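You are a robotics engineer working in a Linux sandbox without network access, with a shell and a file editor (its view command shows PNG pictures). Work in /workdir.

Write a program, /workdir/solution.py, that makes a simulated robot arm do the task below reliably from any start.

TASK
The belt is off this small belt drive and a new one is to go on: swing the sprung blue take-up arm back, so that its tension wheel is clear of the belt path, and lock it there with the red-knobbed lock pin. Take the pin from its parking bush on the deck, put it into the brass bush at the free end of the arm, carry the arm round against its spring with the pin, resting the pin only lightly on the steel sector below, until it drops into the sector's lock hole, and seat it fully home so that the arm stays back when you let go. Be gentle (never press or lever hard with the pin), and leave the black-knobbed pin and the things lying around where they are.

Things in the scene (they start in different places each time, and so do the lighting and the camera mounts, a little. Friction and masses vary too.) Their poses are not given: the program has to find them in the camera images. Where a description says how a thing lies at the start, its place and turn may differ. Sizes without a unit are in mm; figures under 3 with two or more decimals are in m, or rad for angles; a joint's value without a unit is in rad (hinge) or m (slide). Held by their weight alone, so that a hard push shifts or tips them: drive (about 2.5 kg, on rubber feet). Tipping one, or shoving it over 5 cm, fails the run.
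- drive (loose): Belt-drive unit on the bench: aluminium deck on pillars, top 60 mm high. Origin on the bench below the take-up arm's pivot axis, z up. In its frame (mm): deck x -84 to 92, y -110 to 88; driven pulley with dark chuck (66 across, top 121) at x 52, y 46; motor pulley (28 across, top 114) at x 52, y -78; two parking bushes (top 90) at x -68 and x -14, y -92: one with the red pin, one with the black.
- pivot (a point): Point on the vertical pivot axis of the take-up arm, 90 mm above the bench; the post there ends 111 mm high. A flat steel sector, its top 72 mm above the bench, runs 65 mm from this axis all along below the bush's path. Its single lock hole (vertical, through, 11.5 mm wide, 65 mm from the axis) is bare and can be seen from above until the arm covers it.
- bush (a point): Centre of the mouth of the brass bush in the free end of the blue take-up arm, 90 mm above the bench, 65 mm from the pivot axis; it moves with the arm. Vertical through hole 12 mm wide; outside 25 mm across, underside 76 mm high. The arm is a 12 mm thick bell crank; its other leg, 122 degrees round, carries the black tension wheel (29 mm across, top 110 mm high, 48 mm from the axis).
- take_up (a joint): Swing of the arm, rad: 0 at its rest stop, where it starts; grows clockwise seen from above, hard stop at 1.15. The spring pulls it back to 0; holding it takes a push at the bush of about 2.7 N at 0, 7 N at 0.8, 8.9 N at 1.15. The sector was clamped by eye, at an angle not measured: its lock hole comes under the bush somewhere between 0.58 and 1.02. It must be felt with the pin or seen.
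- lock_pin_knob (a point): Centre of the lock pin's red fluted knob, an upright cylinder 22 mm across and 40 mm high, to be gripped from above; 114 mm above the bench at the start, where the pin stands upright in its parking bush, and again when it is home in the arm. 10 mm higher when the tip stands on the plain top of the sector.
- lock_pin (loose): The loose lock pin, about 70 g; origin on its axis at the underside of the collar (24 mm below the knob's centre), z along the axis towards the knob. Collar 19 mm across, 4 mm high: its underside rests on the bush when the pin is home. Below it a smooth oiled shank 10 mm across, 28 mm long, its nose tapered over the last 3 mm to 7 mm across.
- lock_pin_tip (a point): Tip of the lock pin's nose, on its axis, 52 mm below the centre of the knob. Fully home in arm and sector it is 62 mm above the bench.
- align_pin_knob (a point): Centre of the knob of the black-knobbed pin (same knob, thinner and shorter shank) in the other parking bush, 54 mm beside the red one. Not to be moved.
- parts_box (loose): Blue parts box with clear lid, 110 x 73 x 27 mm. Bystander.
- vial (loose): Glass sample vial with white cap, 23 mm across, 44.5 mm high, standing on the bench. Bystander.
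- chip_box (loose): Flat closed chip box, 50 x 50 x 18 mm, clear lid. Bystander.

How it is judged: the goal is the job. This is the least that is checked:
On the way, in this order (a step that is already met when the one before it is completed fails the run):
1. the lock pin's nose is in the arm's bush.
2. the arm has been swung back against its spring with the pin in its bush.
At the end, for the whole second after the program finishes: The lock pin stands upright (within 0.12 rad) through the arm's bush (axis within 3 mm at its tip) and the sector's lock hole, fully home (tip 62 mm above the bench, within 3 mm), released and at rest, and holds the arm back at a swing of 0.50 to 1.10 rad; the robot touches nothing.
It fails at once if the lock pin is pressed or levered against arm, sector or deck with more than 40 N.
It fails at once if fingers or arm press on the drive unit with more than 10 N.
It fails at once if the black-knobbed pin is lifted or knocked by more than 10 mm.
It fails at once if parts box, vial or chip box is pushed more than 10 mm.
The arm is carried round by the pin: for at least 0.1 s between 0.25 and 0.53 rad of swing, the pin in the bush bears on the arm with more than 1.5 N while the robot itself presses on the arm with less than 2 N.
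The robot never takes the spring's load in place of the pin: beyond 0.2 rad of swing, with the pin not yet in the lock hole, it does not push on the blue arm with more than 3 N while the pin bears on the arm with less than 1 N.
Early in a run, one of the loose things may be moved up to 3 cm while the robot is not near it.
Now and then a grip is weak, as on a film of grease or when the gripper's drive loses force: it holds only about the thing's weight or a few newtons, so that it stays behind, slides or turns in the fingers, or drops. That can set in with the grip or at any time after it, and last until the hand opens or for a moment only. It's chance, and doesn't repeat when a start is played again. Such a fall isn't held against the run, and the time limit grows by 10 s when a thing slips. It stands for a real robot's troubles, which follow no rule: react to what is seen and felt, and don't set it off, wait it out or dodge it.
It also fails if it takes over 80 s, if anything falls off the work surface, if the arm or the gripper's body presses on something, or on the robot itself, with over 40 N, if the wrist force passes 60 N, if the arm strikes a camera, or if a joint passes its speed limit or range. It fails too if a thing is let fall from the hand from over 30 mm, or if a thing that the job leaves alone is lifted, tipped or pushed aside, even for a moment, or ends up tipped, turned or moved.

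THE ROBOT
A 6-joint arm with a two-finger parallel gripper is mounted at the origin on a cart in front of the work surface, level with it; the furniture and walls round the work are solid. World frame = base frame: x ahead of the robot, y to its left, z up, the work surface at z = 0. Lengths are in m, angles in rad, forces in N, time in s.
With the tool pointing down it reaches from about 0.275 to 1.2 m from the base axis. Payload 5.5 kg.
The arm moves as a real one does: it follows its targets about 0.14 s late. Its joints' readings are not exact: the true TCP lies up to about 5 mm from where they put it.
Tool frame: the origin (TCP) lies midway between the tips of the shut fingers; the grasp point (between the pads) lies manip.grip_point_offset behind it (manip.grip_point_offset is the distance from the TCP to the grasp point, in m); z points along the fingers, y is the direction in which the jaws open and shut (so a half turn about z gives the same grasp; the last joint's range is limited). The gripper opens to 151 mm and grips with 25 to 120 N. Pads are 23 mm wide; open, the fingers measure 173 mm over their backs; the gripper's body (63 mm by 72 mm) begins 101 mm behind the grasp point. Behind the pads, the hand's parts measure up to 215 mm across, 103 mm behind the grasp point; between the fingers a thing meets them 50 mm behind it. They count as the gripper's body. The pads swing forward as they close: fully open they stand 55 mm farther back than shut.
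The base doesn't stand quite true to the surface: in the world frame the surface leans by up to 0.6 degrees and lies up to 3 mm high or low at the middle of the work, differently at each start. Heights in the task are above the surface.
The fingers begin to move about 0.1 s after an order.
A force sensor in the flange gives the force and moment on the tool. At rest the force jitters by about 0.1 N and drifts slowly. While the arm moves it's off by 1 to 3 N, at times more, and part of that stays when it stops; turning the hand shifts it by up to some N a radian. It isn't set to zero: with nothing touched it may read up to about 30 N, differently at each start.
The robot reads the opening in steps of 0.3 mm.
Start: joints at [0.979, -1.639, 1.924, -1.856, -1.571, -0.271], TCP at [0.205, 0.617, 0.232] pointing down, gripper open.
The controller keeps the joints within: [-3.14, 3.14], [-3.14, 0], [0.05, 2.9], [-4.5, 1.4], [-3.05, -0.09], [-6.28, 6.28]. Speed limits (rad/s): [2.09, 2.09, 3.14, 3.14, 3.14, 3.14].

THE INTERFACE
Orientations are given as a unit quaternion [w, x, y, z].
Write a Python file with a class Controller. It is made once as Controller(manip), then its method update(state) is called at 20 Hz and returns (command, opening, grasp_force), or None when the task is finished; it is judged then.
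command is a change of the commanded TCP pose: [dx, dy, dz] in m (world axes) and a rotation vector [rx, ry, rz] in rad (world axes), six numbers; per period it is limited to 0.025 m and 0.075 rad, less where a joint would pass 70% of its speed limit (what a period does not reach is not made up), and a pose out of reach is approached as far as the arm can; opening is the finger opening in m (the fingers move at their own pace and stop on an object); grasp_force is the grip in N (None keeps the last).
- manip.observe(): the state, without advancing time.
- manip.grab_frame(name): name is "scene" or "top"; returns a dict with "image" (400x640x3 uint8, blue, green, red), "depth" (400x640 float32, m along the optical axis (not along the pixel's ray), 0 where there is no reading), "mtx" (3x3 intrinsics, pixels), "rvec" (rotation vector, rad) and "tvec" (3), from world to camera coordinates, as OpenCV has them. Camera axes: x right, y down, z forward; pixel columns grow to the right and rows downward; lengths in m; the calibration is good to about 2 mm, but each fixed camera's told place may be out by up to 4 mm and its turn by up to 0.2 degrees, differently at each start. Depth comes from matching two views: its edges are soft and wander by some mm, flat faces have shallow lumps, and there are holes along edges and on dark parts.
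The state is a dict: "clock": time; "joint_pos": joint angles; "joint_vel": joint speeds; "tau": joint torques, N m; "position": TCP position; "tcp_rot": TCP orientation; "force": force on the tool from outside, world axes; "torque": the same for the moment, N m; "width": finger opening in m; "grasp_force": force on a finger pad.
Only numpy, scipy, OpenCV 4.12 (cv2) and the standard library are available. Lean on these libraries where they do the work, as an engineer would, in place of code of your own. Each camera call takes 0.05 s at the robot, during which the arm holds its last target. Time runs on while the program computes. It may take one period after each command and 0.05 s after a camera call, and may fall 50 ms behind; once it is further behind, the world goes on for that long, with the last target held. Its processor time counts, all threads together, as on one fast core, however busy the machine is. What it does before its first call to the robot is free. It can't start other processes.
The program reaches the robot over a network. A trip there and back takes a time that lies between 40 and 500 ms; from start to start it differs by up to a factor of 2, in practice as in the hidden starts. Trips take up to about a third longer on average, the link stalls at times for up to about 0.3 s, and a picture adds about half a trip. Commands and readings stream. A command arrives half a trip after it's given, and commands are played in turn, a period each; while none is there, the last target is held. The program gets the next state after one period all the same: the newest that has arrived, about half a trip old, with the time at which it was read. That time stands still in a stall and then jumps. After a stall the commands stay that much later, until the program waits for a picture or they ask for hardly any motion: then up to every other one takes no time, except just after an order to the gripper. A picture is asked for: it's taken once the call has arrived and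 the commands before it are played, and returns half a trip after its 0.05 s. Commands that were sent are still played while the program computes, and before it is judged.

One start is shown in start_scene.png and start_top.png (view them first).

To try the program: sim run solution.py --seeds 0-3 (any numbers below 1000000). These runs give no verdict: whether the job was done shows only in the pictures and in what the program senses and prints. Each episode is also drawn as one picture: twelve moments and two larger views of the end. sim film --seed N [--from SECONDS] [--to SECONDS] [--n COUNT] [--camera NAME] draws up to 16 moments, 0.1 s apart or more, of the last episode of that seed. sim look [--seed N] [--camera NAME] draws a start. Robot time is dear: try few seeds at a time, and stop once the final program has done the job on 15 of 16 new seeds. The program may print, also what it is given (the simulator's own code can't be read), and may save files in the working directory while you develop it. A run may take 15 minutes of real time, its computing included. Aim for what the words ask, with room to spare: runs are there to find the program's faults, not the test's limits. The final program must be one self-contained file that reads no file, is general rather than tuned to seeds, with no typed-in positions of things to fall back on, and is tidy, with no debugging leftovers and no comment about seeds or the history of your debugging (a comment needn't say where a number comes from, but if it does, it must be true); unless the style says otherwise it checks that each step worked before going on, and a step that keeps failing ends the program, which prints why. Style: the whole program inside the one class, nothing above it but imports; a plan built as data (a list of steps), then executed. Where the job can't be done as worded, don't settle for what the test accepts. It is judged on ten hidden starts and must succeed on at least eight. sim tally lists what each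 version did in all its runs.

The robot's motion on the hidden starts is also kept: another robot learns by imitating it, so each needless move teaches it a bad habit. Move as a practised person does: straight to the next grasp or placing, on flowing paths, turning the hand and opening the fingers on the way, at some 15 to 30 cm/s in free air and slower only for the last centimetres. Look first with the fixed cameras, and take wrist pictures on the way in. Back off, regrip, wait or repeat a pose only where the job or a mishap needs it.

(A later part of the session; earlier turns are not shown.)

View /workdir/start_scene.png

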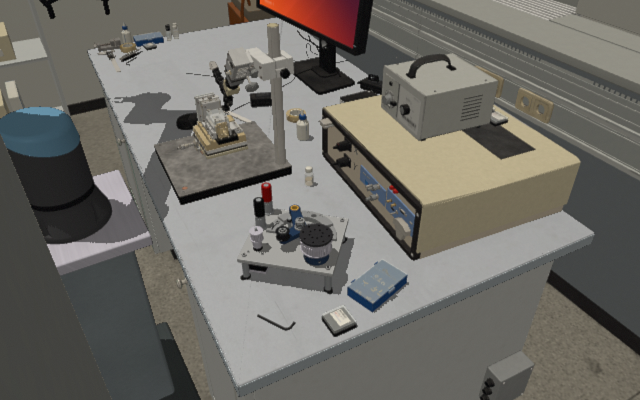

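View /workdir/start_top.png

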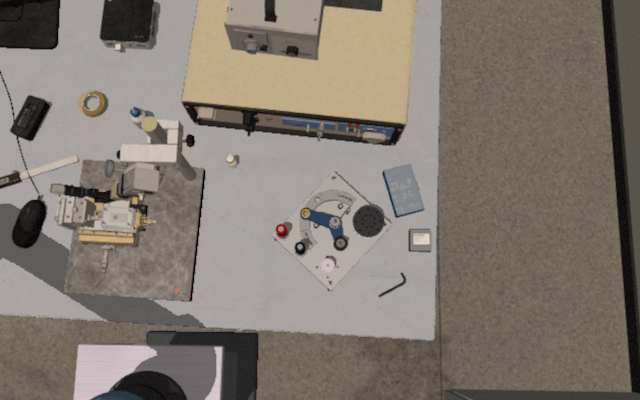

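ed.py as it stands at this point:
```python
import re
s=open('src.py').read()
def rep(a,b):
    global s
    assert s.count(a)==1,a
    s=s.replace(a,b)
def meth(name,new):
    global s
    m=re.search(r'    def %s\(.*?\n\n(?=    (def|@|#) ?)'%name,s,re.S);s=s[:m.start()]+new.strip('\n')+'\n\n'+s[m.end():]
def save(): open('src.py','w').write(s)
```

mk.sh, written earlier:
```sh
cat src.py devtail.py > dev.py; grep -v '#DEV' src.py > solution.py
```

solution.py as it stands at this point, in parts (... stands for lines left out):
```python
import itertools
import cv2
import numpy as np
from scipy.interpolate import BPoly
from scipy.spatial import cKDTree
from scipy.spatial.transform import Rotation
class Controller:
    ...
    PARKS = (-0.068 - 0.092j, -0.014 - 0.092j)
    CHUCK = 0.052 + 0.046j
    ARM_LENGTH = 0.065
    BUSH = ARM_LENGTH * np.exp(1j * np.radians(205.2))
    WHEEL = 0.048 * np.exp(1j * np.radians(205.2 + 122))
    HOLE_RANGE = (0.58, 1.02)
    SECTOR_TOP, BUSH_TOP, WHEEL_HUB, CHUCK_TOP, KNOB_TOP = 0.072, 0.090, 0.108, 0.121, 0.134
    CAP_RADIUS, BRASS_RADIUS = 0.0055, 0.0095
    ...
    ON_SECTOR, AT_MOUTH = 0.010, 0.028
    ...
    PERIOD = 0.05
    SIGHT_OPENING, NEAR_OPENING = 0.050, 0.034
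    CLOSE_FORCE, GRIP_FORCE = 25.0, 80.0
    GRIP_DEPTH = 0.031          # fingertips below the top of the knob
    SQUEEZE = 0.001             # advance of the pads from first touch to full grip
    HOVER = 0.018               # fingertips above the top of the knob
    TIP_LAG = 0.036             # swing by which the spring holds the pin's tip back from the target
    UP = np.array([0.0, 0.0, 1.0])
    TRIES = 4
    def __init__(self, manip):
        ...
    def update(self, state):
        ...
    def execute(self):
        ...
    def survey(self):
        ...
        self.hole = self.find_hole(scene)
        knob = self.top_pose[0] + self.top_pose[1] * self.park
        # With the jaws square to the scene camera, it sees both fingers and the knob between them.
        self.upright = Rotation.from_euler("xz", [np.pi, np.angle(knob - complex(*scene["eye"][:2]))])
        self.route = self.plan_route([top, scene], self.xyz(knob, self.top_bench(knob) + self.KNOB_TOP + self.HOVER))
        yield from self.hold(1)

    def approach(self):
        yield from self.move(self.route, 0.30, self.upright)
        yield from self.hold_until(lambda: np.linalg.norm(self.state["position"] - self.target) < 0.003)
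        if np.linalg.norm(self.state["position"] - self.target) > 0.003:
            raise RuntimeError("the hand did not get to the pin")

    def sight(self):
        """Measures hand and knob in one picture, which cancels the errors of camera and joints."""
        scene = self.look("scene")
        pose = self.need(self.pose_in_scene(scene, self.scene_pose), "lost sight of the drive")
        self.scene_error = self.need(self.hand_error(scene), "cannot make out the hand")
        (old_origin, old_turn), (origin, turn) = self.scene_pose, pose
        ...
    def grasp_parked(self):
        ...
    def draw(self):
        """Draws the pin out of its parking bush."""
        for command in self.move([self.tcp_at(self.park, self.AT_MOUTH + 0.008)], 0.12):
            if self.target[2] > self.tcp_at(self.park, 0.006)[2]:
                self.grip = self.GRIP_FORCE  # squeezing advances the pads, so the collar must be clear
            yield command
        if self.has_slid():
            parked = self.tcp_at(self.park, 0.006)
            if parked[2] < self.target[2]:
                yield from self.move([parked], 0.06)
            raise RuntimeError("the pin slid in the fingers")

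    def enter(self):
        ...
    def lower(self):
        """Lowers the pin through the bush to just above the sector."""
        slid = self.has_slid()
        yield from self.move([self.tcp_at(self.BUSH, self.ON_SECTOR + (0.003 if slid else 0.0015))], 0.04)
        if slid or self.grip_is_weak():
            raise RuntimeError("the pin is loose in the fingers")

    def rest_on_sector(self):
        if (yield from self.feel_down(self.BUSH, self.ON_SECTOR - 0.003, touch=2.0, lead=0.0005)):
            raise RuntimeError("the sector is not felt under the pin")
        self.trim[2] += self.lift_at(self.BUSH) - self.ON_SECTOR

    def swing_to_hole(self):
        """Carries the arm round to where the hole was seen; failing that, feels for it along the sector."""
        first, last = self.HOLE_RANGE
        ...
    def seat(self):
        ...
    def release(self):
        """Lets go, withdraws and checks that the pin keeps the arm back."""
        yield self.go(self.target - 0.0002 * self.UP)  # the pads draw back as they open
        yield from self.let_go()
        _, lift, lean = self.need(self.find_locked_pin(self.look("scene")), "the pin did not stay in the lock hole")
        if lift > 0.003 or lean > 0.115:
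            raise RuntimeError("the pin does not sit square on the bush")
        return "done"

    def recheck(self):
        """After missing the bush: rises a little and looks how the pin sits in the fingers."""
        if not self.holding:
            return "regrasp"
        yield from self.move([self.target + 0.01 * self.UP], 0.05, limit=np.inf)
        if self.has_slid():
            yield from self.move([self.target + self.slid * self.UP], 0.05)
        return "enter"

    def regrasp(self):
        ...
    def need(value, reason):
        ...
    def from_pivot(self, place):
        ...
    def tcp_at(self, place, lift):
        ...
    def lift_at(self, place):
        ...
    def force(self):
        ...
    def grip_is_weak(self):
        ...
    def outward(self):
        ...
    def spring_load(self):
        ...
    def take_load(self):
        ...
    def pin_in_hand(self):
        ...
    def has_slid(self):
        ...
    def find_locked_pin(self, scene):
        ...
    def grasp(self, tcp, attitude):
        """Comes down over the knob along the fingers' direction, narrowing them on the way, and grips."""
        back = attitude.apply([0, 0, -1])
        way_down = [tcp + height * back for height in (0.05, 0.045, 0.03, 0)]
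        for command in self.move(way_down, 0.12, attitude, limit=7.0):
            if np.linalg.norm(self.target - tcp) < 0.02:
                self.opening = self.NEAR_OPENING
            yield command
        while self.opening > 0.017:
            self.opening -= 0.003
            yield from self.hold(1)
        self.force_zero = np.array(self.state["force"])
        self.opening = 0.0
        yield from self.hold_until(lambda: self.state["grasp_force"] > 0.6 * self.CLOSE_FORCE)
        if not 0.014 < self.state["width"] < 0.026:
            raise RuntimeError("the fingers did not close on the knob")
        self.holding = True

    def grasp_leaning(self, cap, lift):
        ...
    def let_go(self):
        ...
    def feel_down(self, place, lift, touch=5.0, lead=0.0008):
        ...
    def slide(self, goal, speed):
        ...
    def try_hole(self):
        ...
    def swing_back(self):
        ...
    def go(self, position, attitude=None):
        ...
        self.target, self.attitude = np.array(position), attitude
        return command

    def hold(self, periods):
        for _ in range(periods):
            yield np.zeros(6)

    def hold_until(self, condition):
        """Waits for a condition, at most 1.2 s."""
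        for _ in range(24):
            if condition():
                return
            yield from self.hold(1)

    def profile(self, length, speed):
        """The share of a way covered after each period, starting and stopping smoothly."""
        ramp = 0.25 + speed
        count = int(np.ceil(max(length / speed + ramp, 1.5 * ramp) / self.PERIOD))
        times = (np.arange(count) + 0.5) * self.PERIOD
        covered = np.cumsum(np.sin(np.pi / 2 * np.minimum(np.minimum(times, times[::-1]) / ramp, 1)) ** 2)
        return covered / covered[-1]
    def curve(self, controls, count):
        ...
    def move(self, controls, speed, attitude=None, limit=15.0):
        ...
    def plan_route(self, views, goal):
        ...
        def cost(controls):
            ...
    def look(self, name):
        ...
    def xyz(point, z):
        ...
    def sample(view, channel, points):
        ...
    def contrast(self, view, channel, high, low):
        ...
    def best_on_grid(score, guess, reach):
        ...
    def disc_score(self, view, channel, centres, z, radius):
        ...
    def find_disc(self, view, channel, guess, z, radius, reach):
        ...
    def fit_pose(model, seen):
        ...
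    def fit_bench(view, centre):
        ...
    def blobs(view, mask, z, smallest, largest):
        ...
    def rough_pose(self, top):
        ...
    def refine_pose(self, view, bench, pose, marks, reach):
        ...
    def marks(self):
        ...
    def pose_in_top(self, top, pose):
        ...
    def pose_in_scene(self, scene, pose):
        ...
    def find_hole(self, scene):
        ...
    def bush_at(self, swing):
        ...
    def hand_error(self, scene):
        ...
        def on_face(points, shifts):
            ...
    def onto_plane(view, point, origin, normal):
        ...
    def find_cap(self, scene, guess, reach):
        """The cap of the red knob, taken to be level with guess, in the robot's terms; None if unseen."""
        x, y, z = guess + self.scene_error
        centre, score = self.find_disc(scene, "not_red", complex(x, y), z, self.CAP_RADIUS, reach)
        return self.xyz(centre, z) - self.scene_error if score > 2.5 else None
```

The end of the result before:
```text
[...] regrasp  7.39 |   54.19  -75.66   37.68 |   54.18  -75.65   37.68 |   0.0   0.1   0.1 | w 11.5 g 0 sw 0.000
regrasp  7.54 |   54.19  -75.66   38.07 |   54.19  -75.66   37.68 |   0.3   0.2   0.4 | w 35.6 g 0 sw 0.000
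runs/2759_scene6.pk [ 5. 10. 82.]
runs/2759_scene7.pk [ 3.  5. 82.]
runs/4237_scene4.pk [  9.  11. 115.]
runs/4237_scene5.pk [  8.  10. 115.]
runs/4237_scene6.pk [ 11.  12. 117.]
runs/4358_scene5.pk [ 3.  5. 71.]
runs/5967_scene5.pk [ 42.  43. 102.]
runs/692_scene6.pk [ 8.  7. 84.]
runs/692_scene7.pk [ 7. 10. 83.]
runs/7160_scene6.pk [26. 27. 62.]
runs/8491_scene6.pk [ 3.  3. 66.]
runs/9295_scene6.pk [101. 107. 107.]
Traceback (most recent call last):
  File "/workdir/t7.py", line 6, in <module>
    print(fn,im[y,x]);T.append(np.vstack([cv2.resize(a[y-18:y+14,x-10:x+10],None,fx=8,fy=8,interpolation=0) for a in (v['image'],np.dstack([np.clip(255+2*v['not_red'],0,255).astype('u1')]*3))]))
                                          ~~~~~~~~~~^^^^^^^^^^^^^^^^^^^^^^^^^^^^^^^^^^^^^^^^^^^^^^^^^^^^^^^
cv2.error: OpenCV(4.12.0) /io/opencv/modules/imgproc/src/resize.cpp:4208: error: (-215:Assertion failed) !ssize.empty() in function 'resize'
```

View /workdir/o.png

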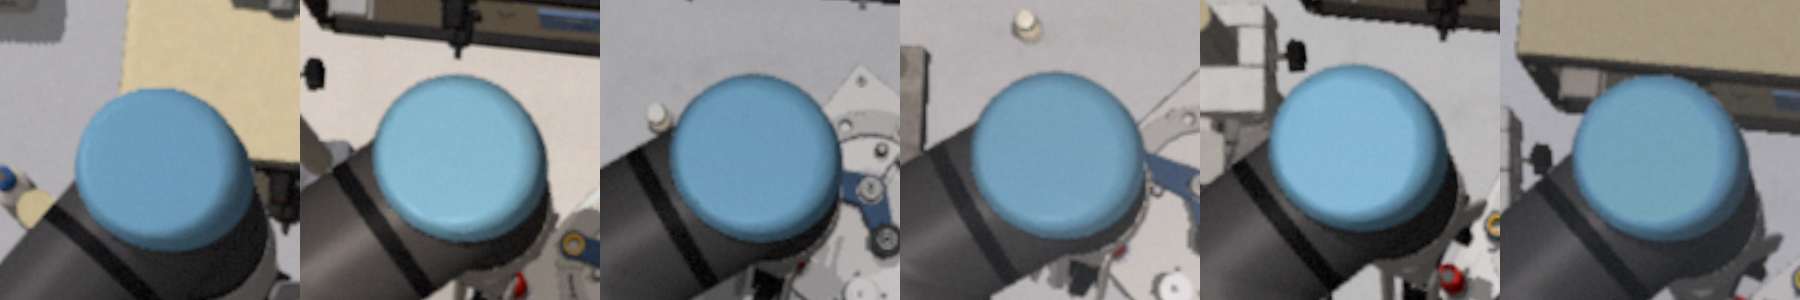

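```bash
cd /workdir; python3 - <<'E'
from ed import *
rep("- self.scene_error if score > 2.5","- self.scene_error if score > 1.2")
rep('''        if self.has_slid():
            parked''','''        if self.has_slid() or self.grip_is_weak():
            parked''')
rep('''            raise RuntimeError("the pin slid in the fingers")''','''            raise RuntimeError("the pin is loose in the fingers")''')
rep('''        yield from self.hold_until(lambda: self.state["grasp_force"] > 0.6 * self.CLOSE_FORCE)''','''        firm = yield from self.hold_until(lambda: self.state["grasp_force"] > 0.6 * self.CLOSE_FORCE)''')
rep('''if not 0.014 < self.state["width"] < 0.026:
            raise RuntimeError("the fingers did not close on the knob")''','''if not (firm and 0.014 < self.state["width"] < 0.026):
            raise RuntimeError("the fingers did not close firmly on the knob")''')
meth('hold_until','''
    def hold_until(self, condition):
        """Waits up to a second for a condition; True if it came about."""
        for _ in range(20):
            if condition():
                return True
            yield from self.hold(1)
        return False
''')
meth('approach','''
    def approach(self):
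        """Brings the hand over the red pin, turning it and setting the fingers on the way."""
        yield from self.move(self.route, 0.30, self.upright)
        if not (yield from self.hold_until(lambda: np.linalg.norm(self.state["position"] - self.target) < 0.003)):
            raise RuntimeError("the hand did not get to the pin")
''')
rep('''    def rest_on_sector(self):
''','''    def rest_on_sector(self):
        """Feels the tip down onto the sector, whose height then serves as the reference."""
''')
rep("for _ in range(20):\n            if cond","for _ in range(24):\n            if cond");rep("up to a second","up to 1.2 s")
save()
f=open('fault.py').read()
f+='''    def plan_route(s,views,goal):
        if s.fault and s.fault.startswith('mv'):
            d,a={'mv1':(.022+.02j,.12),'mv2':(-.02+.022j,-.12),'mv3':(-.012-.027j,.1)}[s.fault];r=np.exp(1j*a)
            s.top_pose,s.scene_pose=[(o+d+w*s.park*(1-r),w*r) for o,w in(s.top_pose,s.scene_pose)];goal=goal+s.xyz(d,0)
        return super().plan_route(views,goal)
'''
open('fault.py','w').write(f)
E
sh mk.sh; (cat dev.py; echo "FAULTS={'9295':'mv3','2759':'mv2','692':'mv1'}"; cat fault.py) > devf.py; sim run devf.py --seeds 0-2 | grep -v -e drawn -e ' cap [0-9]' -e peaks -e 'back dir' -e printed; cat solution.py
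```

```text
seed 0: ran (28.99 s, 0.12 s of it while the program computed)
    id 9295
    FAULT mv3
     0.3 survey (0.481-0.406j) -148.8323 (-0.014-0.092j) 0.644 6.5276
     4.9 MOVED [11.86+26.89j  8.43+20.02j] [-5.62  1.06]
     4.9 sight 6.205 [26.53 -3.9  12.73]
     6.4 grasp 0.0205 24.5186 [-0.31  1.12  3.23]
     7.3 in hand [-1.94 34.89]
    7.3 s: draw failed: the pin is loose in the fingers
     9.9 grasp 0.0205 24.8957 [-1.22  1.73  6.51]
     10.9 in hand [-0.29  1.6 ]
     13.5 in hand [-0.59  0.34]
     15.6 sector 10.1325 [0.6  0.31 1.  ]
     17.6 over hole 0.68 10.1912 7.3532 [0.72 0.36 1.13]
     21.9 seat False 0.2418 [0.97 0.36 1.13]
     24.3 locked lift, lean 1.37 0.0534
    24.3 s: arm locked back at 0.64 rad.
      t 24.5 [ 2.61 -3.3  -0.  ] slope -0.018
    INSPECT swing 0.584 0.598 cap z 134.5 cap-hole(rad,back) (0.1+5.1j) tilt/hole 0.070 tilt/bush 0.035 drive moved [2.21 0.82]
    {'survey': 0.1, 'approach': 3.6, 'sight': 0.6, 'grasp': 2.1, 'draw': 6.8, 'regrasp': 1.2, 'enter': 2.7, 'lower': 3.9, 'rest': 4.7, 'swing': 9.5, 'seat': 10.9, 'release': 7.6, 'inspect': 4.3}
seed 1: ran (24.62 s, 0.13 s of it while the program computed)
    id 2759
    FAULT mv2
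     0.3 survey (0.468-0.269j) -118.6218 (-0.014-0.092j) 0.88 5.8932
     4.8 MOVED [19.97-22.11j 18.35-12.78j] [6.93 0.05]
     4.8 sight 8.0007 [-15.98  31.16  15.75]
     6.3 grasp 0.0208 19.3495 [0.32 0.63 7.44]
     7.2 in hand [-0.57  1.78]
     9.7 in hand [-0.73  0.45]
     11.6 sector 10.0777 [0.06 0.01 1.  ]
     14.1 over hole 0.916 10.441 7.9346 [0.06 0.02 1.08]
     18.0 seat False 0.6299 [0.24 0.02 1.08]
     20.4 locked lift, lean -0.6417 0.053
    20.4 s: arm locked back at 0.87 rad.
      t 20.5 [-1.28 -4.23 -0.  ] slope -0.032
    INSPECT swing 0.836 0.843 cap z 133.9 cap-hole(rad,back) (-0.3+3.6j) tilt/hole 0.046 tilt/bush 0.029 drive moved [0.57 1.  ]
    {'survey': 0.2, 'approach': 2.6, 'sight': 0.3, 'grasp': 2.0, 'draw': 7.5, 'enter': 2.4, 'lower': 1.6, 'rest': 5.4, 'swing': 11.0, 'seat': 12.4, 'release': 8.1, 'inspect': 3.2}
seed 2: ran (26.37 s, 0.06 s of it while the program computed)
    id 692
    FAULT mv1
     0.4 survey (0.485-0.291j) -112.684 (-0.068-0.092j) 0.948 6.3511
     5.3 MOVED [-21.77-20.67j -26.36-27.39j] [-7.18 -0.27]
     5.3 sight 8.3831 [-29.26 -14.95  16.31]
     6.8 grasp 0.0205 24.9802 [-1.18  1.67  8.59]
     7.7 in hand [-0.15  1.69]
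     10.4 in hand [0. 0.]
     12.4 sector 10.0887 [ 0. -0.  1.]
     15.0 over hole 0.984 10.3695 8.3011 [-0.01 -0.01  1.09]
     19.6 seat False 0.4636 [ 0.41 -0.    1.09]
     22.0 locked lift, lean 0.1564 0.0511
    22.0 s: arm locked back at 0.94 rad.
      t 22.2 [ 0.22 -3.75 -0.  ] slope -0.037
    INSPECT swing 0.901 0.914 cap z 134.9 cap-hole(rad,back) (-0.3+4j) tilt/hole 0.053 tilt/bush 0.035 drive moved [0.45 0.45]
    {'survey': 0.1, 'approach': 2.5, 'sight': 0.6, 'grasp': 2.1, 'draw': 8.8, 'enter': 1.9, 'lower': 0.7, 'rest': 4.8, 'swing': 11.2, 'seat': 12.0, 'release': 7.6, 'inspect': 2.7}
3 run
import itertools

import cv2
import numpy as np
from scipy.interpolate import BPoly
from scipy.spatial import cKDTree
from scipy.spatial.transform import Rotation


class Controller:
    """Locks the take-up arm of the belt drive back with the red-knobbed pin.

    Points in a horizontal plane are complex numbers; a pose of the drive is the pair
    (origin, turn), which maps its point c to origin + turn * c. Units are m, rad, N, s.
    """

    # The drive, in its own frame.
    PARKS = (-0.068 - 0.092j, -0.014 - 0.092j)
    CHUCK = 0.052 + 0.046j
    ARM_LENGTH = 0.065
    BUSH = ARM_LENGTH * np.exp(1j * np.radians(205.2))
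    WHEEL = 0.048 * np.exp(1j * np.radians(205.2 + 122))
    HOLE_RANGE = (0.58, 1.02)
    SECTOR_TOP, BUSH_TOP, WHEEL_HUB, CHUCK_TOP, KNOB_TOP = 0.072, 0.090, 0.108, 0.121, 0.134
    CAP_RADIUS, BRASS_RADIUS = 0.0055, 0.0095

    # Lift of the pin above its home height with its tip on the sector, and level with a bush's mouth.
    ON_SECTOR, AT_MOUTH = 0.010, 0.028

    # The hand.
    PERIOD = 0.05
    SIGHT_OPENING, NEAR_OPENING = 0.050, 0.034
    CLOSE_FORCE, GRIP_FORCE = 25.0, 80.0
    GRIP_DEPTH = 0.031          # fingertips below the top of the knob
    SQUEEZE = 0.001             # advance of the pads from first touch to full grip
    HOVER = 0.018               # fingertips above the top of the knob
    TIP_LAG = 0.036             # swing by which the spring holds the pin's tip back from the target
    UP = np.array([0.0, 0.0, 1.0])
    TRIES = 4

    def __init__(self, manip):
        self.manip = manip
        # Each step: its name, what it does, and the step to go on with if it fails.
        # A step that works leads to the next one, unless it returns another's name.
        self.plan = [
            ("survey", self.survey, "survey"),
            ("approach", self.approach, None),
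            ("sight", self.sight, "sight"),
            ("grasp", self.grasp_parked, "regrasp"),
            ("draw", self.draw, "regrasp"),
            ("enter", self.enter, "recheck"),
            ("lower", self.lower, "regrasp"),
            ("rest", self.rest_on_sector, "regrasp"),
            ("swing", self.swing_to_hole, "regrasp"),
            ("seat", self.seat, "regrasp"),
            ("release", self.release, "regrasp"),
            ("recheck", self.recheck, "regrasp"),
            ("regrasp", self.regrasp, "regrasp"),
        ]
        self.commands = self.execute()
        self.state = self.target = self.attitude = self.upright = self.force_zero = None
        self.opening, self.grip = self.SIGHT_OPENING, self.CLOSE_FORCE
        self.holding = False
        self.top_pose = self.scene_pose = self.top_bench = self.scene_bench = None
        self.park = self.hole = self.route = self.scene_error = None
        self.anchor = None       # the TCP that would hold the pin at home height on the pivot axis
        self.trim = np.zeros(3)  # correction to that, felt during the present grip
        self.slid = 0.0          # how far the pin has slid down in the fingers
        self.swing = 0.0         # where on the arm's arc the target is
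        self.side_load = np.zeros(3)  # the spring's pull on the hand ...
        self.sag = 0.0           # ... and how far that draws the hand below its target

    def update(self, state):
        self.state = state
        if self.target is None:
            self.target = np.array(state["position"], float)
            self.attitude = Rotation.from_quat(np.roll(state["tcp_rot"], -1))
            self.force_zero = np.array(state["force"], float)
        command = next(self.commands, None)
        return None if command is None else (command, self.opening, self.grip)

    def execute(self):
        """Runs the plan. Steps are generators of commands and raise RuntimeError when they fail."""
        names = [name for name, _, _ in self.plan]
        failures = dict.fromkeys(names, 0)
        name = names[0]
        while name != "done":
            index = names.index(name)
            _, action, fallback = self.plan[index]
            try:
                name = (yield from action()) or names[index + 1]
            except RuntimeError as reason:
                failures[name] += 1
                print(f"{self.state['clock']:.1f} s: {name} failed: {reason}")
                if fallback is None or failures[name] >= self.TRIES:
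                    print("Giving up: the arm is not locked back.")
                    return
                name = fallback
                yield from self.hold(2)
        print(f"{self.state['clock']:.1f} s: arm locked back at {self.swing:.2f} rad.")

    # ------------------------------------------------------------------ steps

    def survey(self):
        """Finds the drive, the red pin and the lock hole, and a clear way there."""
        top, scene = self.look("top"), self.look("scene")
        pose, self.park = self.need(self.rough_pose(top), "no drive with a red pin in the top picture")
        self.top_bench, self.scene_bench = self.fit_bench(top, pose[0]), self.fit_bench(scene, pose[0])
        self.top_pose = self.need(self.pose_in_top(top, pose), "the drive's parts do not fit its drawing")
        self.scene_pose = self.need(self.pose_in_scene(scene, self.top_pose), "no drive in the scene picture")
        self.hole = self.find_hole(scene)
        knob = self.top_pose[0] + self.top_pose[1] * self.park
        # With the jaws square to the scene camera, it sees both fingers and the knob between them.
        self.upright = Rotation.from_euler("xz", [np.pi, np.angle(knob - complex(*scene["eye"][:2]))])
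        self.route = self.plan_route([top, scene], self.xyz(knob, self.top_bench(knob) + self.KNOB_TOP + self.HOVER))
        yield from self.hold(1)

    def approach(self):
        """Brings the hand over the red pin, turning it and setting the fingers on the way."""
        yield from self.move(self.route, 0.30, self.upright)
        if not (yield from self.hold_until(lambda: np.linalg.norm(self.state["position"] - self.target) < 0.003)):
            raise RuntimeError("the hand did not get to the pin")

    def sight(self):
        """Measures hand and knob in one picture, which cancels the errors of camera and joints."""
        scene = self.look("scene")
        pose = self.need(self.pose_in_scene(scene, self.scene_pose), "lost sight of the drive")
        self.scene_error = self.need(self.hand_error(scene), "cannot make out the hand")
        (old_origin, old_turn), (origin, turn) = self.scene_pose, pose
        shifts = origin - old_origin + (turn - old_turn) * np.array([self.park, self.BUSH])
        if abs(shifts).max() > 0.002 or abs(np.angle(turn / self.top_pose[1])) > 0.04:
            moved = (self.top_pose[0] + origin - old_origin, turn)
            self.top_pose = self.pose_in_top(self.look("top"), moved) or moved
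        self.scene_pose = pose
        knob = origin + turn * self.park
        guess = self.xyz(knob, self.scene_bench(knob) + self.KNOB_TOP) - self.scene_error
        cap = self.need(self.find_cap(scene, guess, 0.003), "the red pin is not in its parking bush")
        self.anchor = cap - self.GRIP_DEPTH * self.UP - self.from_pivot(self.park)
        yield from self.hold(1)

    def grasp_parked(self):
        yield from self.grasp(self.tcp_at(self.park, 0), self.upright)
        self.trim[2] = self.SQUEEZE

    def draw(self):
        """Draws the pin out of its parking bush."""
        for command in self.move([self.tcp_at(self.park, self.AT_MOUTH + 0.008)], 0.12):
            if self.target[2] > self.tcp_at(self.park, 0.006)[2]:
                self.grip = self.GRIP_FORCE  # squeezing advances the pads, so the collar must be clear
            yield command
        if self.has_slid() or self.grip_is_weak():
            parked = self.tcp_at(self.park, 0.006)
            if parked[2] < self.target[2]:
                yield from self.move([parked], 0.06)
            raise RuntimeError("the pin is loose in the fingers")

    def enter(self):
        """Carries the pin over to the arm and feels its nose into the bush."""
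        mouth = self.tcp_at(self.BUSH, self.AT_MOUTH + 0.001)
        yield from self.move([self.target + 0.008 * self.UP, mouth + 0.018 * self.UP,
                              mouth + 0.012 * self.UP, mouth], 0.15)
        centre = self.trim.copy()
        for offset in [0, *(0.003 * np.exp(1j * np.radians([0, 180, 60, 240, 120, 300])))]:
            if offset:
                self.trim = centre + self.upright.apply(self.xyz(offset, 0))
                mouth = self.tcp_at(self.BUSH, self.lift_at(self.BUSH) + 0.001)
                yield from self.move([self.target + 0.002 * self.UP, mouth + 0.001 * self.UP, mouth], 0.03)
            if (yield from self.feel_down(self.BUSH, self.AT_MOUTH - 0.002)):
                return
        raise RuntimeError("the nose does not go into the bush")

    def lower(self):
        """Lowers the pin through the bush to just above the sector."""
        slid = self.has_slid()
        yield from self.move([self.tcp_at(self.BUSH, self.ON_SECTOR + (0.003 if slid else 0.0015))], 0.04)
        if slid or self.grip_is_weak():
            raise RuntimeError("the pin is loose in the fingers")

    def rest_on_sector(self):
        """Feels the tip down onto the sector, whose height then serves as the reference."""
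        if (yield from self.feel_down(self.BUSH, self.ON_SECTOR - 0.003, touch=2.0, lead=0.0005)):
            raise RuntimeError("the sector is not felt under the pin")
        self.trim[2] += self.lift_at(self.BUSH) - self.ON_SECTOR

    def swing_to_hole(self):
        """Carries the arm round to where the hole was seen; failing that, feels for it along the sector."""
        first, last = self.HOLE_RANGE
        if self.hole is None:
            start, goals = first - 0.04, [last + 0.08]
        else:
            start, goals = self.hole + self.TIP_LAG, [self.hole + 0.10, self.hole - 0.06]
        yield from self.slide(start, 0.03)
        if (yield from self.try_hole()):
            return
        if self.grip_is_weak() or np.linalg.norm(self.pin_in_hand()) > 0.002:
            raise RuntimeError("the pin has shifted in the fingers")
        self.hole = None
        for goal in goals:
            while self.swing != goal:
                yield from self.slide(goal, 0.003)
                if (yield from self.try_hole()):
                    return
        raise RuntimeError("no lock hole felt along the sector")

    def seat(self):
        """Presses the pin home and hands the spring's load over to the lock hole."""
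        place = self.bush_at(self.swing)
        yield from self.feel_down(place, 0.0015, touch=7.0, lead=0.0013)
        free = yield from self.feel_down(place, -0.003, touch=6.0, lead=0.0006)
        lift = self.lift_at(place)
        # The hand springs up as the load comes off it, and a pin whose collar is lifted leans
        # under the spring: so the target sinks by as much, which keeps the collar pressed down.
        for count in itertools.count(1):
            if self.spring_load() < 3.5:
                break
            if count > 50:
                raise RuntimeError("the lock hole does not take the spring's load")
            self.swing -= 0.002
            yield self.go(self.tcp_at(self.bush_at(self.swing), lift - 0.0005 + self.sag * max(1 - count / 12, 0)))
        if free or lift > 0.002:
            raise RuntimeError("the collar is not felt to land on the bush")
        if abs(self.swing - self.hole) < 0.04:
            self.hole = self.swing

    def release(self):
        """Lets go, withdraws and checks that the pin keeps the arm back."""
        yield self.go(self.target - 0.0002 * self.UP)  # the pads draw back as they open
        yield from self.let_go()
        _, lift, lean = self.need(self.find_locked_pin(self.look("scene")), "the pin did not stay in the lock hole")
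        if lift > 0.003 or lean > 0.115:
            raise RuntimeError("the pin does not sit square on the bush")
< truncated lines 287-481 >
...le = self.swing - self.TIP_LAG
            return True
        self.trim[2] += self.lift_at(place) - self.ON_SECTOR
        return False

    def swing_back(self):
        """Eases the arm back towards its rest stop, for as long as the spring pulls on the pin."""
        start = self.swing
        offset = self.target - self.tcp_at(self.bush_at(start), 0) + 0.0005 * self.UP
        for share in self.profile(start * self.ARM_LENGTH, 0.03):
            if self.spring_load() < 1.0:
                return
            self.swing = (1 - share) * start
            yield self.go(self.tcp_at(self.bush_at(self.swing), 0) + offset)

    # ------------------------------------------------------------------ moving

    def go(self, position, attitude=None):
        """The command that takes the target to a pose."""
        if self.holding and self.state["width"] < 0.012:
            self.holding = False
            raise RuntimeError("the pin slipped out of the fingers")
        attitude = self.attitude if attitude is None else attitude
        command = np.r_[position - self.target, (attitude * self.attitude.inv()).as_rotvec()]
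        self.target, self.attitude = np.array(position), attitude
        return command

    def hold(self, periods):
        for _ in range(periods):
            yield np.zeros(6)

    def hold_until(self, condition):
        """Waits up to 1.2 s for a condition; True if it came about."""
        for _ in range(24):
            if condition():
                return True
            yield from self.hold(1)
        return False

    def profile(self, length, speed):
        """The share of a way covered after each period, starting and stopping smoothly."""
        ramp = 0.25 + speed
        count = int(np.ceil(max(length / speed + ramp, 1.5 * ramp) / self.PERIOD))
        times = (np.arange(count) + 0.5) * self.PERIOD
        covered = np.cumsum(np.sin(np.pi / 2 * np.minimum(np.minimum(times, times[::-1]) / ramp, 1)) ** 2)
        return covered / covered[-1]

    def curve(self, controls, count):
        """Points of the Bezier curve from the present target, and the way covered up to each."""
        points = BPoly(np.array([self.target, *controls])[:, None], [0, 1])(np.linspace(0, 1, count))
        return points, np.r_[0, np.cumsum(np.linalg.norm(np.diff(points, axis=0), axis=1))]

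    def move(self, controls, speed, attitude=None, limit=15.0):
        """Follows a Bezier curve, turning the hand on the way; fails if the force passes limit."""
        points, way = self.curve(controls, 200)
        start = self.attitude
        turn = np.zeros(3) if attitude is None else (attitude * start.inv()).as_rotvec()
        for share in self.profile(max(way[-1], speed * np.linalg.norm(turn)), speed):
            if np.linalg.norm(self.force()) > limit:
                yield self.go(self.target + np.clip(self.state["position"] - self.target, -0.01, 0.01))
                raise RuntimeError("the hand met something on its way")
            yield self.go(np.array([np.interp(share * way[-1], way, column) for column in points.T]),
                          Rotation.from_rotvec(share * turn) * start)

    def plan_route(self, views, goal):
        """Bezier control points of a short way to above goal that keeps the hand clear of tall things."""
        points = np.concatenate([view["points"][::3, ::3].reshape(-1, 3) for view in views])
        points = points[points[:, 2] > self.KNOB_TOP + 0.01]
        places, hand = points[:, :2] @ [1, 1j], complex(*self.target[:2])
        off_robot = abs(places - hand * np.clip((places / hand).real, 0, 1)) > 0.25
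        obstacles = cKDTree(points[off_robot])
        heights, radii = np.array([0.02, 0.07, 0.13, 0.2, 0.28]), np.array([0.04, 0.06, 0.05, 0.05, 0.06])
        line = goal - self.target
        aside = np.cross(line, self.UP) / np.hypot(*line[:2])

        def cost(controls):
            path, way = self.curve(controls, 40)
            gaps = obstacles.query(path[:, None] + heights[:, None] * self.UP, distance_upper_bound=0.12)[0] - radii
            crowding = np.maximum(0.05 - gaps.min(axis=1), 0) + np.maximum(0.31 - np.hypot(*path[:, :2].T), 0)
            return way[-1] + 200 * np.sum(crowding ** 2)

        return min(([self.target + 0.45 * line + bow / 2 * aside + rise * self.UP,
                     self.target + 0.95 * line + bow * aside + rise * self.UP, goal + 0.08 * self.UP, goal]
                    for bow in np.arange(-0.05, 0.31, 0.05) for rise in np.arange(0.05, 0.36, 0.05)), key=cost)

    # ------------------------------------------------------------------ seeing

    def look(self, name):
        """A picture with its projection, camera position and world points."""
        frame = self.manip.grab_frame(name)
        self.state = self.manip.observe()
        rot = cv2.Rodrigues(np.asarray(frame["rvec"], float))[0]
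        shift, mtx, depth = np.ravel(frame["tvec"]), np.asarray(frame["mtx"]), frame["depth"]
        v, u = np.indices(depth.shape)
        local = np.dstack([(u - mtx[0, 2]) / mtx[0, 0] * depth, (v - mtx[1, 2]) / mtx[1, 1] * depth, depth])
        points = (local - shift) @ rot
        points[depth == 0] = np.nan
        blue, green, red = cv2.split(frame["image"].astype(np.float32))
        return {"image": frame["image"], "points": points, "eye": -rot.T @ shift,
                "projection": mtx @ np.c_[rot, shift],
                "light": green, "dark": -green, "yellow": red - blue,
                "not_red": np.minimum(1.25 * green - red, 0)}

    @staticmethod
    def xyz(point, z):
        return np.stack(np.broadcast_arrays(np.real(point), np.imag(point), z), axis=-1)

    @staticmethod
    def sample(view, channel, points):
        """Values of a channel at a two-dimensional array of world points."""
        pixel = points @ view["projection"][:, :3].T + view["projection"][:, 3]
        pixel = (pixel[..., :2] / pixel[..., 2:]).astype(np.float32)
        return cv2.remap(view[channel], pixel, None, cv2.INTER_LINEAR, borderMode=cv2.BORDER_REPLICATE)

    def contrast(self, view, channel, high, low):
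        """For each row of point pairs, how consistently the channel falls from high to low."""
        step = self.sample(view, channel, high) - self.sample(view, channel, low)
        return (np.sign(step) * np.sqrt(abs(step))).mean(axis=1)

    @staticmethod
    def best_on_grid(score, guess, reach):
        """The point near guess with the highest score, and that score."""
        for half, count in ((reach, int(reach / 0.001) + 1), (0.002, 21)):
            ticks = np.linspace(-half, half, count)
            grid = (guess + ticks[:, None] + 1j * ticks).reshape(-1, 1)
            scores = score(grid)
            guess = grid[scores.argmax(), 0]
        return guess, scores.max()

    def disc_score(self, view, channel, centres, z, radius):
        ring = np.exp(2j * np.pi * np.arange(32) / 32)
        return self.contrast(view, channel, self.xyz(centres + (radius - 0.002) * ring, z),
                             self.xyz(centres + (radius + 0.002) * ring, z))

    def find_disc(self, view, channel, guess, z, radius, reach):
        return self.best_on_grid(lambda grid: self.disc_score(view, channel, grid, z, radius), guess, reach)

    @staticmethod
    def fit_pose(model, seen):
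        """The pose that best lays the model points on the seen ones, and each point's misfit."""
        model, seen = np.asarray(model), np.asarray(seen)
        turn = np.exp(1j * np.angle(np.vdot(model - model.mean(), seen - seen.mean())))
        origin = seen.mean() - turn * model.mean()
        return (origin, turn), abs(origin + turn * model - seen)

    @staticmethod
    def fit_bench(view, centre):
        """The height of the bench round centre as this camera sees it, as a function of place."""
        points = view["points"][::2, ::2].reshape(-1, 3)
        points = points[(abs(points[:, :2] @ [1, 1j] - centre) < 0.25) & (abs(points[:, 2]) < 0.018)]
        terms = np.c_[points[:, :2], np.ones(len(points))]
        flat = abs(points[:, 2] - np.median(points[:, 2])) < 0.006
        for _ in range(3):
            plane = np.linalg.lstsq(terms[flat], points[flat, 2], rcond=None)[0]
            flat = abs(terms @ plane - points[:, 2]) < 0.005
        return lambda place: plane[0] * np.real(place) + plane[1] * np.imag(place) + plane[2]

    @staticmethod
    def blobs(view, mask, z, smallest, largest):
        """Places of the mask's patches of a fitting size, taking them to lie at height z."""
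        mask = cv2.morphologyEx(mask.astype(np.uint8), cv2.MORPH_CLOSE, np.ones((3, 3), np.uint8))
        _, _, stats, centres = cv2.connectedComponentsWithStats(mask)
        area = stats[:, cv2.CC_STAT_AREA]
        centres = centres[(area >= smallest) & (area <= largest)]
        rays = np.c_[centres, np.ones(len(centres))] @ np.linalg.inv(view["projection"][:, :3]).T
        return (view["eye"] + rays * (z - view["eye"][2]) / rays[:, 2:])[:, :2] @ [1, 1j]

    def rough_pose(self, top):
        """The drive's pose and the red pin's parking place from patches of colour, or None."""
        hue, sat, val = cv2.split(cv2.cvtColor(top["image"], cv2.COLOR_BGR2HSV))
        z = top["points"][..., 2]
        red = ((hue < 8) | (hue > 170)) & (sat > 110) & (val > 40)
        brass = (hue > 10) & (hue < 38) & (sat > 80) & (val > 60) & ~(abs(z - self.BUSH_TOP) > 0.035)
        chuck = (val < 130) & (abs(z - self.CHUCK_TOP) < 0.018)
        best, least = None, 0.008
        for park, *seen in itertools.product(self.PARKS, self.blobs(top, red, self.KNOB_TOP, 20, 300),
                                             self.blobs(top, brass, self.BUSH_TOP, 10, 140),
                                             self.blobs(top, chuck, self.CHUCK_TOP, 400, 1200)):
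            pose, misfit = self.fit_pose([park, self.BUSH, self.CHUCK], seen)
            if misfit.max() < least:
                best, least = (pose, park), misfit.max()
        return best

    def refine_pose(self, view, bench, pose, marks, reach):
        """Fits the drive to those marks that show up where they belong; None if under three do."""
        origin, turn = pose
        model, seen = [], []
        for point, height, radius, channel in marks:
            guess = origin + turn * point
            centre, score = self.find_disc(view, channel, guess, bench(guess) + height, radius, reach)
            if score > 2.5:
                model.append(point)
                seen.append(centre)
        while len(model) >= 3:
            pose, misfit = self.fit_pose(model, seen)
            if misfit.max() < 0.002:
                return pose
            del model[misfit.argmax()], seen[misfit.argmax()]
        return None

    def marks(self):
        """Round features that both cameras see: place, height, radius, channel."""
        return [(self.BUSH, self.BUSH_TOP, self.BRASS_RADIUS, "yellow"),
                (self.WHEEL, self.WHEEL_HUB, 0.008, "light"),
                *((park, self.KNOB_TOP, self.CAP_RADIUS, "light") for park in self.PARKS)]

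    def pose_in_top(self, top, pose):
        """The drive's pose as the top camera has it, within some mm of the given one, or None."""
        chuck = (self.CHUCK, self.CHUCK_TOP, 0.033, "dark")
        return self.refine_pose(top, self.top_bench, pose, self.marks() + [chuck], 0.006)

    def pose_in_scene(self, scene, pose):
        """The drive's pose as the scene camera has it, within some cm of the given one, or None."""
        origin, turn = pose
        floor = self.scene_bench(origin)
        bush, _ = self.find_disc(scene, "yellow", origin + turn * self.BUSH,
                                 floor + self.BUSH_TOP, self.BRASS_RADIUS, 0.05)
        cap, _ = self.find_disc(scene, "not_red", bush + turn * (self.park - self.BUSH),
                                floor + self.KNOB_TOP, self.CAP_RADIUS, 0.022)
        pose, _ = self.fit_pose([self.BUSH, self.park], [bush, cap])
        return self.refine_pose(scene, self.scene_bench, pose, self.marks(), 0.005)

    def find_hole(self, scene):
        """The swing at which the dark lock hole lies, or None if it does not stand out."""
        origin, turn = self.scene_pose
        swings = np.arange(self.HOLE_RANGE[0] - 0.02, self.HOLE_RANGE[1] + 0.02, 0.004)
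        places = origin + turn * self.bush_at(swings)
        z = self.scene_bench(places.mean()) + self.SECTOR_TOP
        scores = self.disc_score(scene, "dark", places[:, None], z, 0.00575)
        return swings[scores.argmax()] if scores.max() > 2.0 else None

    def bush_at(self, swing):
        return self.BUSH * np.exp(-1j * swing)

    def hand_error(self, scene):
        """Where the scene camera sees the hand, less where the joints put it; None if unseen.

        The hand faces the camera at SIGHT_OPENING. The outline is that of its dark parts on one side,
        in mm (across + 1j * up from the TCP), with the dark side to the left of each stroke.
        """
        strokes = [(30 + 171.5j, 2 + 171.5j), (0 + 124.5j, 7 + 124.5j), (10 + 121j, 31 + 65.5j),
                   (42 + 66.5j, 17.5 + 140.5j), (19 + 150j, 24 + 152.5j),
                   (24.7 + 38j, 24.7 + 14j), (34 + 14j, 34 + 38j)]
        edge = np.concatenate([np.linspace(a, b, int(abs(b - a) / 2)) for a, b in strokes])
        outward = np.concatenate([np.full(int(abs(b - a) / 2), -2j * (b - a) / abs(b - a)) for a, b in strokes])
        tcp, axes = self.state["position"], self.attitude.as_matrix()

        def on_face(points, shifts):
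            points = np.r_[points, -points.conj()] / 1000 + shifts
            return tcp + np.stack(np.broadcast_arrays(-0.015, points.real, -points.imag), axis=-1) @ axes.T

        shift, score = self.best_on_grid(lambda grid: self.contrast(
            scene, "light", on_face(edge + outward, grid), on_face(edge - outward, grid)), 0j, 0.018)
        error = axes @ [0, shift.real, -shift.imag]
        # The depth of the body's flat front, 21 mm before the axis, fixes the rest: along the line of sight.
        local = (scene["points"] - tcp - error) @ axes
        front = local[(abs(local - [-0.021, 0, -0.205]) < 0.025).all(axis=-1), 0]
        if score < 2.5 or len(front) < 30:
            return None
        ray = tcp + [0, 0, 0.1] - scene["eye"]
        return error + ray / (ray @ axes[:, 0]) * (np.median(front) + 0.021)

    @staticmethod
    def onto_plane(view, point, origin, normal):
        """The point moved along the line of sight onto a plane."""
        ray = point - view["eye"]
        return point + ray * ((origin - point) @ normal) / (ray @ normal)

    def find_cap(self, scene, guess, reach):
        """The cap of the red knob, taken to be level with guess, in the robot's terms; None if unseen."""
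        x, y, z = guess + self.scene_error
        centre, score = self.find_disc(scene, "not_red", complex(x, y), z, self.CAP_RADIUS, reach)
        return self.xyz(centre, z) - self.scene_error if score > 1.2 else None
```

```bash
cd /workdir; python3 - <<'E'
from ed import *
rep('''        pose, _ = self.fit_pose([self.BUSH, self.park], [bush, cap])
        return self.refine_pose(scene, self.scene_bench, pose, self.marks(), 0.005)
''','''        pose, misfit = self.fit_pose([self.BUSH, self.park], [bush, cap])
        if misfit.max() > 0.002:
            return None
        return self.refine_pose(scene, self.scene_bench, pose, self.marks(), 0.005) or pose
''')
rep('''        back = attitude.apply([0, 0, -1])
''','''        self.force_zero = np.array(self.state["force"])
        back = attitude.apply([0, 0, -1])
''')
rep('''        print(f"{self.state['clock']:.1f} s: arm locked back at {self.swing:.2f} rad.")
''','')
rep('''        return "done"
''','''        print(f"{self.state['clock']:.1f} s: arm locked back; lock hole at {self.hole:.2f} rad, "
              f"pin seen {lift * 1000:+.1f} mm from home, leaning {lean:.2f} rad.")
        return "done"
''')
rep('''    def grasp_parked(self):
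''','''    def grasp_parked(self):
        """Takes the red knob where the pin stands parked."""
''')
save()
E
sh mk.sh; grep -n -i -e note -e dev -e seed -e '_score\b' solution.py; sim run solution.py --seeds 100-107 | grep -v -e drawn -e printed; sim run solution.py --seeds 108-115 | grep -v -e printed
```

```text
302:        """Notes the spring's present pull on the hand, and the sag that it causes."""
558:    def disc_score(self, view, channel, centres, z, radius):
564:        return self.best_on_grid(lambda grid: self.disc_score(view, channel, grid, z, radius), guess, reach)
659:        scores = self.disc_score(scene, "dark", places[:, None], z, 0.00575)
seed 100: ran (19.63 s, 0.12 s of it while the program computed)
  peaks (forces smoothed over 0.04 s; joint_speed as a share of its limit): {'wrist_N': 10.23, 'joint_speed': 0.5}
    18.3 s: arm locked back; lock hole at 0.58 rad, pin seen -0.2 mm from home, leaning 0.04 rad.
seed 101: ran (22.86 s, 0.06 s of it while the program computed)
  peaks (forces smoothed over 0.04 s; joint_speed as a share of its limit): {'wrist_N': 12.5, 'joint_speed': 0.48}
    21.5 s: arm locked back; lock hole at 0.87 rad, pin seen -0.1 mm from home, leaning 0.05 rad.
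seed 102: ran (22.09 s, 0.05 s of it while the program computed)
  peaks (forces smoothed over 0.04 s; joint_speed as a share of its limit): {'wrist_N': 12.55, 'joint_speed': 0.5}
    20.8 s: arm locked back; lock hole at 0.72 rad, pin seen -0.3 mm from home, leaning 0.05 rad.
seed 103: ran (20.42 s, 0.06 s of it while the program computed)
  peaks (forces smoothed over 0.04 s; joint_speed as a share of its limit): {'wrist_N': 11.89, 'joint_speed': 0.51}
    19.1 s: arm locked back; lock hole at 0.63 rad, pin seen +0.2 mm from home, leaning 0.05 rad.
seed 104: ran (19.95 s, 0.05 s of it while the program computed)
  peaks (forces smoothed over 0.04 s; joint_speed as a share of its limit): {'wrist_N': 13.43, 'joint_speed': 0.5}
    18.6 s: arm locked back; lock hole at 0.67 rad, pin seen +0.7 mm from home, leaning 0.05 rad.
seed 105: ran (23.14 s, 0.06 s of it while the program computed)
  peaks (forces smoothed over 0.04 s; joint_speed as a share of its limit): {'wrist_N': 12.4, 'joint_speed': 0.48}
    21.8 s: arm locked back; lock hole at 0.82 rad, pin seen +0.7 mm from home, leaning 0.05 rad.
seed 106: ran (21.19 s, 0.11 s of it while the program computed)
  peaks (forces smoothed over 0.04 s; joint_speed as a share of its limit): {'wrist_N': 12.07, 'joint_speed': 0.48}
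    19.9 s: arm locked back; lock hole at 0.68 rad, pin seen -0.2 mm from home, leaning 0.04 rad.
seed 107: ran (19.97 s, 0.06 s of it while the program computed)
  peaks (forces smoothed over 0.04 s; joint_speed as a share of its limit): {'wrist_N': 15.35, 'joint_speed': 0.52}
    18.6 s: arm locked back; lock hole at 0.64 rad, pin seen +0.6 mm from home, leaning 0.04 rad.
8 run
seed 108: ran (21.02 s, 0.05 s of it while the program computed)
  peaks (forces smoothed over 0.04 s; joint_speed as a share of its limit): {'wrist_N': 12.85, 'joint_speed': 0.52}
    19.7 s: arm locked back; lock hole at 0.90 rad, pin seen -0.3 mm from home, leaning 0.05 rad.
seed 109: ran (22.72 s, 0.07 s of it while the program computed)
  peaks (forces smoothed over 0.04 s; joint_speed as a share of its limit): {'wrist_N': 11.39, 'joint_speed': 0.55}
    21.4 s: arm locked back; lock hole at 0.74 rad, pin seen -0.3 mm from home, leaning 0.06 rad.
seed 110: ran (28.71 s, 0.05 s of it while the program computed)
  peaks (forces smoothed over 0.04 s; joint_speed as a share of its limit): {'wrist_N': 10.91, 'joint_speed': 0.52}
    7.8 s: draw failed: the pin is loose in the fingers
    11.3 s: draw failed: the pin is loose in the fingers
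    27.4 s: arm locked back; lock hole at 0.84 rad, pin seen +0.6 mm from home, leaning 0.07 rad.
seed 111: ran (20.74 s, 0.06 s of it while the program computed)
  peaks (forces smoothed over 0.04 s; joint_speed as a share of its limit): {'wrist_N': 10.27, 'joint_speed': 0.49}
    19.4 s: arm locked back; lock hole at 0.67 rad, pin seen -0.6 mm from home, leaning 0.04 rad.
seed 112: ran (76.89 s, 0.07 s of it while the program computed)
  peaks (forces smoothed over 0.04 s; joint_speed as a share of its limit): {'wrist_N': 12.05, 'joint_speed': 0.49}
    20.7 s: release failed: the pin does not sit square on the bush
    27.5 s: release failed: the pin does not sit square on the bush
    38.8 s: seat failed: the hand does not get down
    51.2 s: seat failed: the hand does not get down
    63.4 s: seat failed: the hand does not get down
    75.5 s: seat failed: the hand does not get down
    Giving up: the arm is not locked back.
seed 113: ran (20.89 s, 0.05 s of it while the program computed)
  peaks (forces smoothed over 0.04 s; joint_speed as a share of its limit): {'wrist_N': 16.88, 'joint_speed': 0.47}
    19.6 s: arm locked back; lock hole at 0.80 rad, pin seen +1.2 mm from home, leaning 0.04 rad.
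seed 114: ran (21.68 s, 0.06 s of it while the program computed)
  peaks (forces smoothed over 0.04 s; joint_speed as a share of its limit): {'wrist_N': 12.7, 'joint_speed': 0.51}
    20.3 s: arm locked back; lock hole at 0.74 rad, pin seen +0.1 mm from home, leaning 0.07 rad.
seed 115: ran (21.48 s, 0.06 s of it while the program computed)
  peaks (forces smoothed over 0.04 s; joint_speed as a share of its limit): {'wrist_N': 14.18, 'joint_speed': 0.5}
    20.2 s: arm locked back; lock hole at 0.75 rad, pin seen +0.8 mm from home, leaning 0.05 rad.
seed 108 drawn, picture: /workdir/pics/film_76_108.png
seed 109 drawn, picture: /workdir/pics/film_76_109.png
seed 110 drawn, picture: /workdir/pics/film_76_110.png
seed 111 drawn, picture: /workdir/pics/film_76_111.png
seed 112 drawn, picture: /workdir/pics/film_76_112.png
seed 113 drawn, picture: /workdir/pics/film_76_113.png
seed 114 drawn, picture: /workdir/pics/film_76_114.png
seed 115 drawn, picture: /workdir/pics/film_76_115.png
8 run
```

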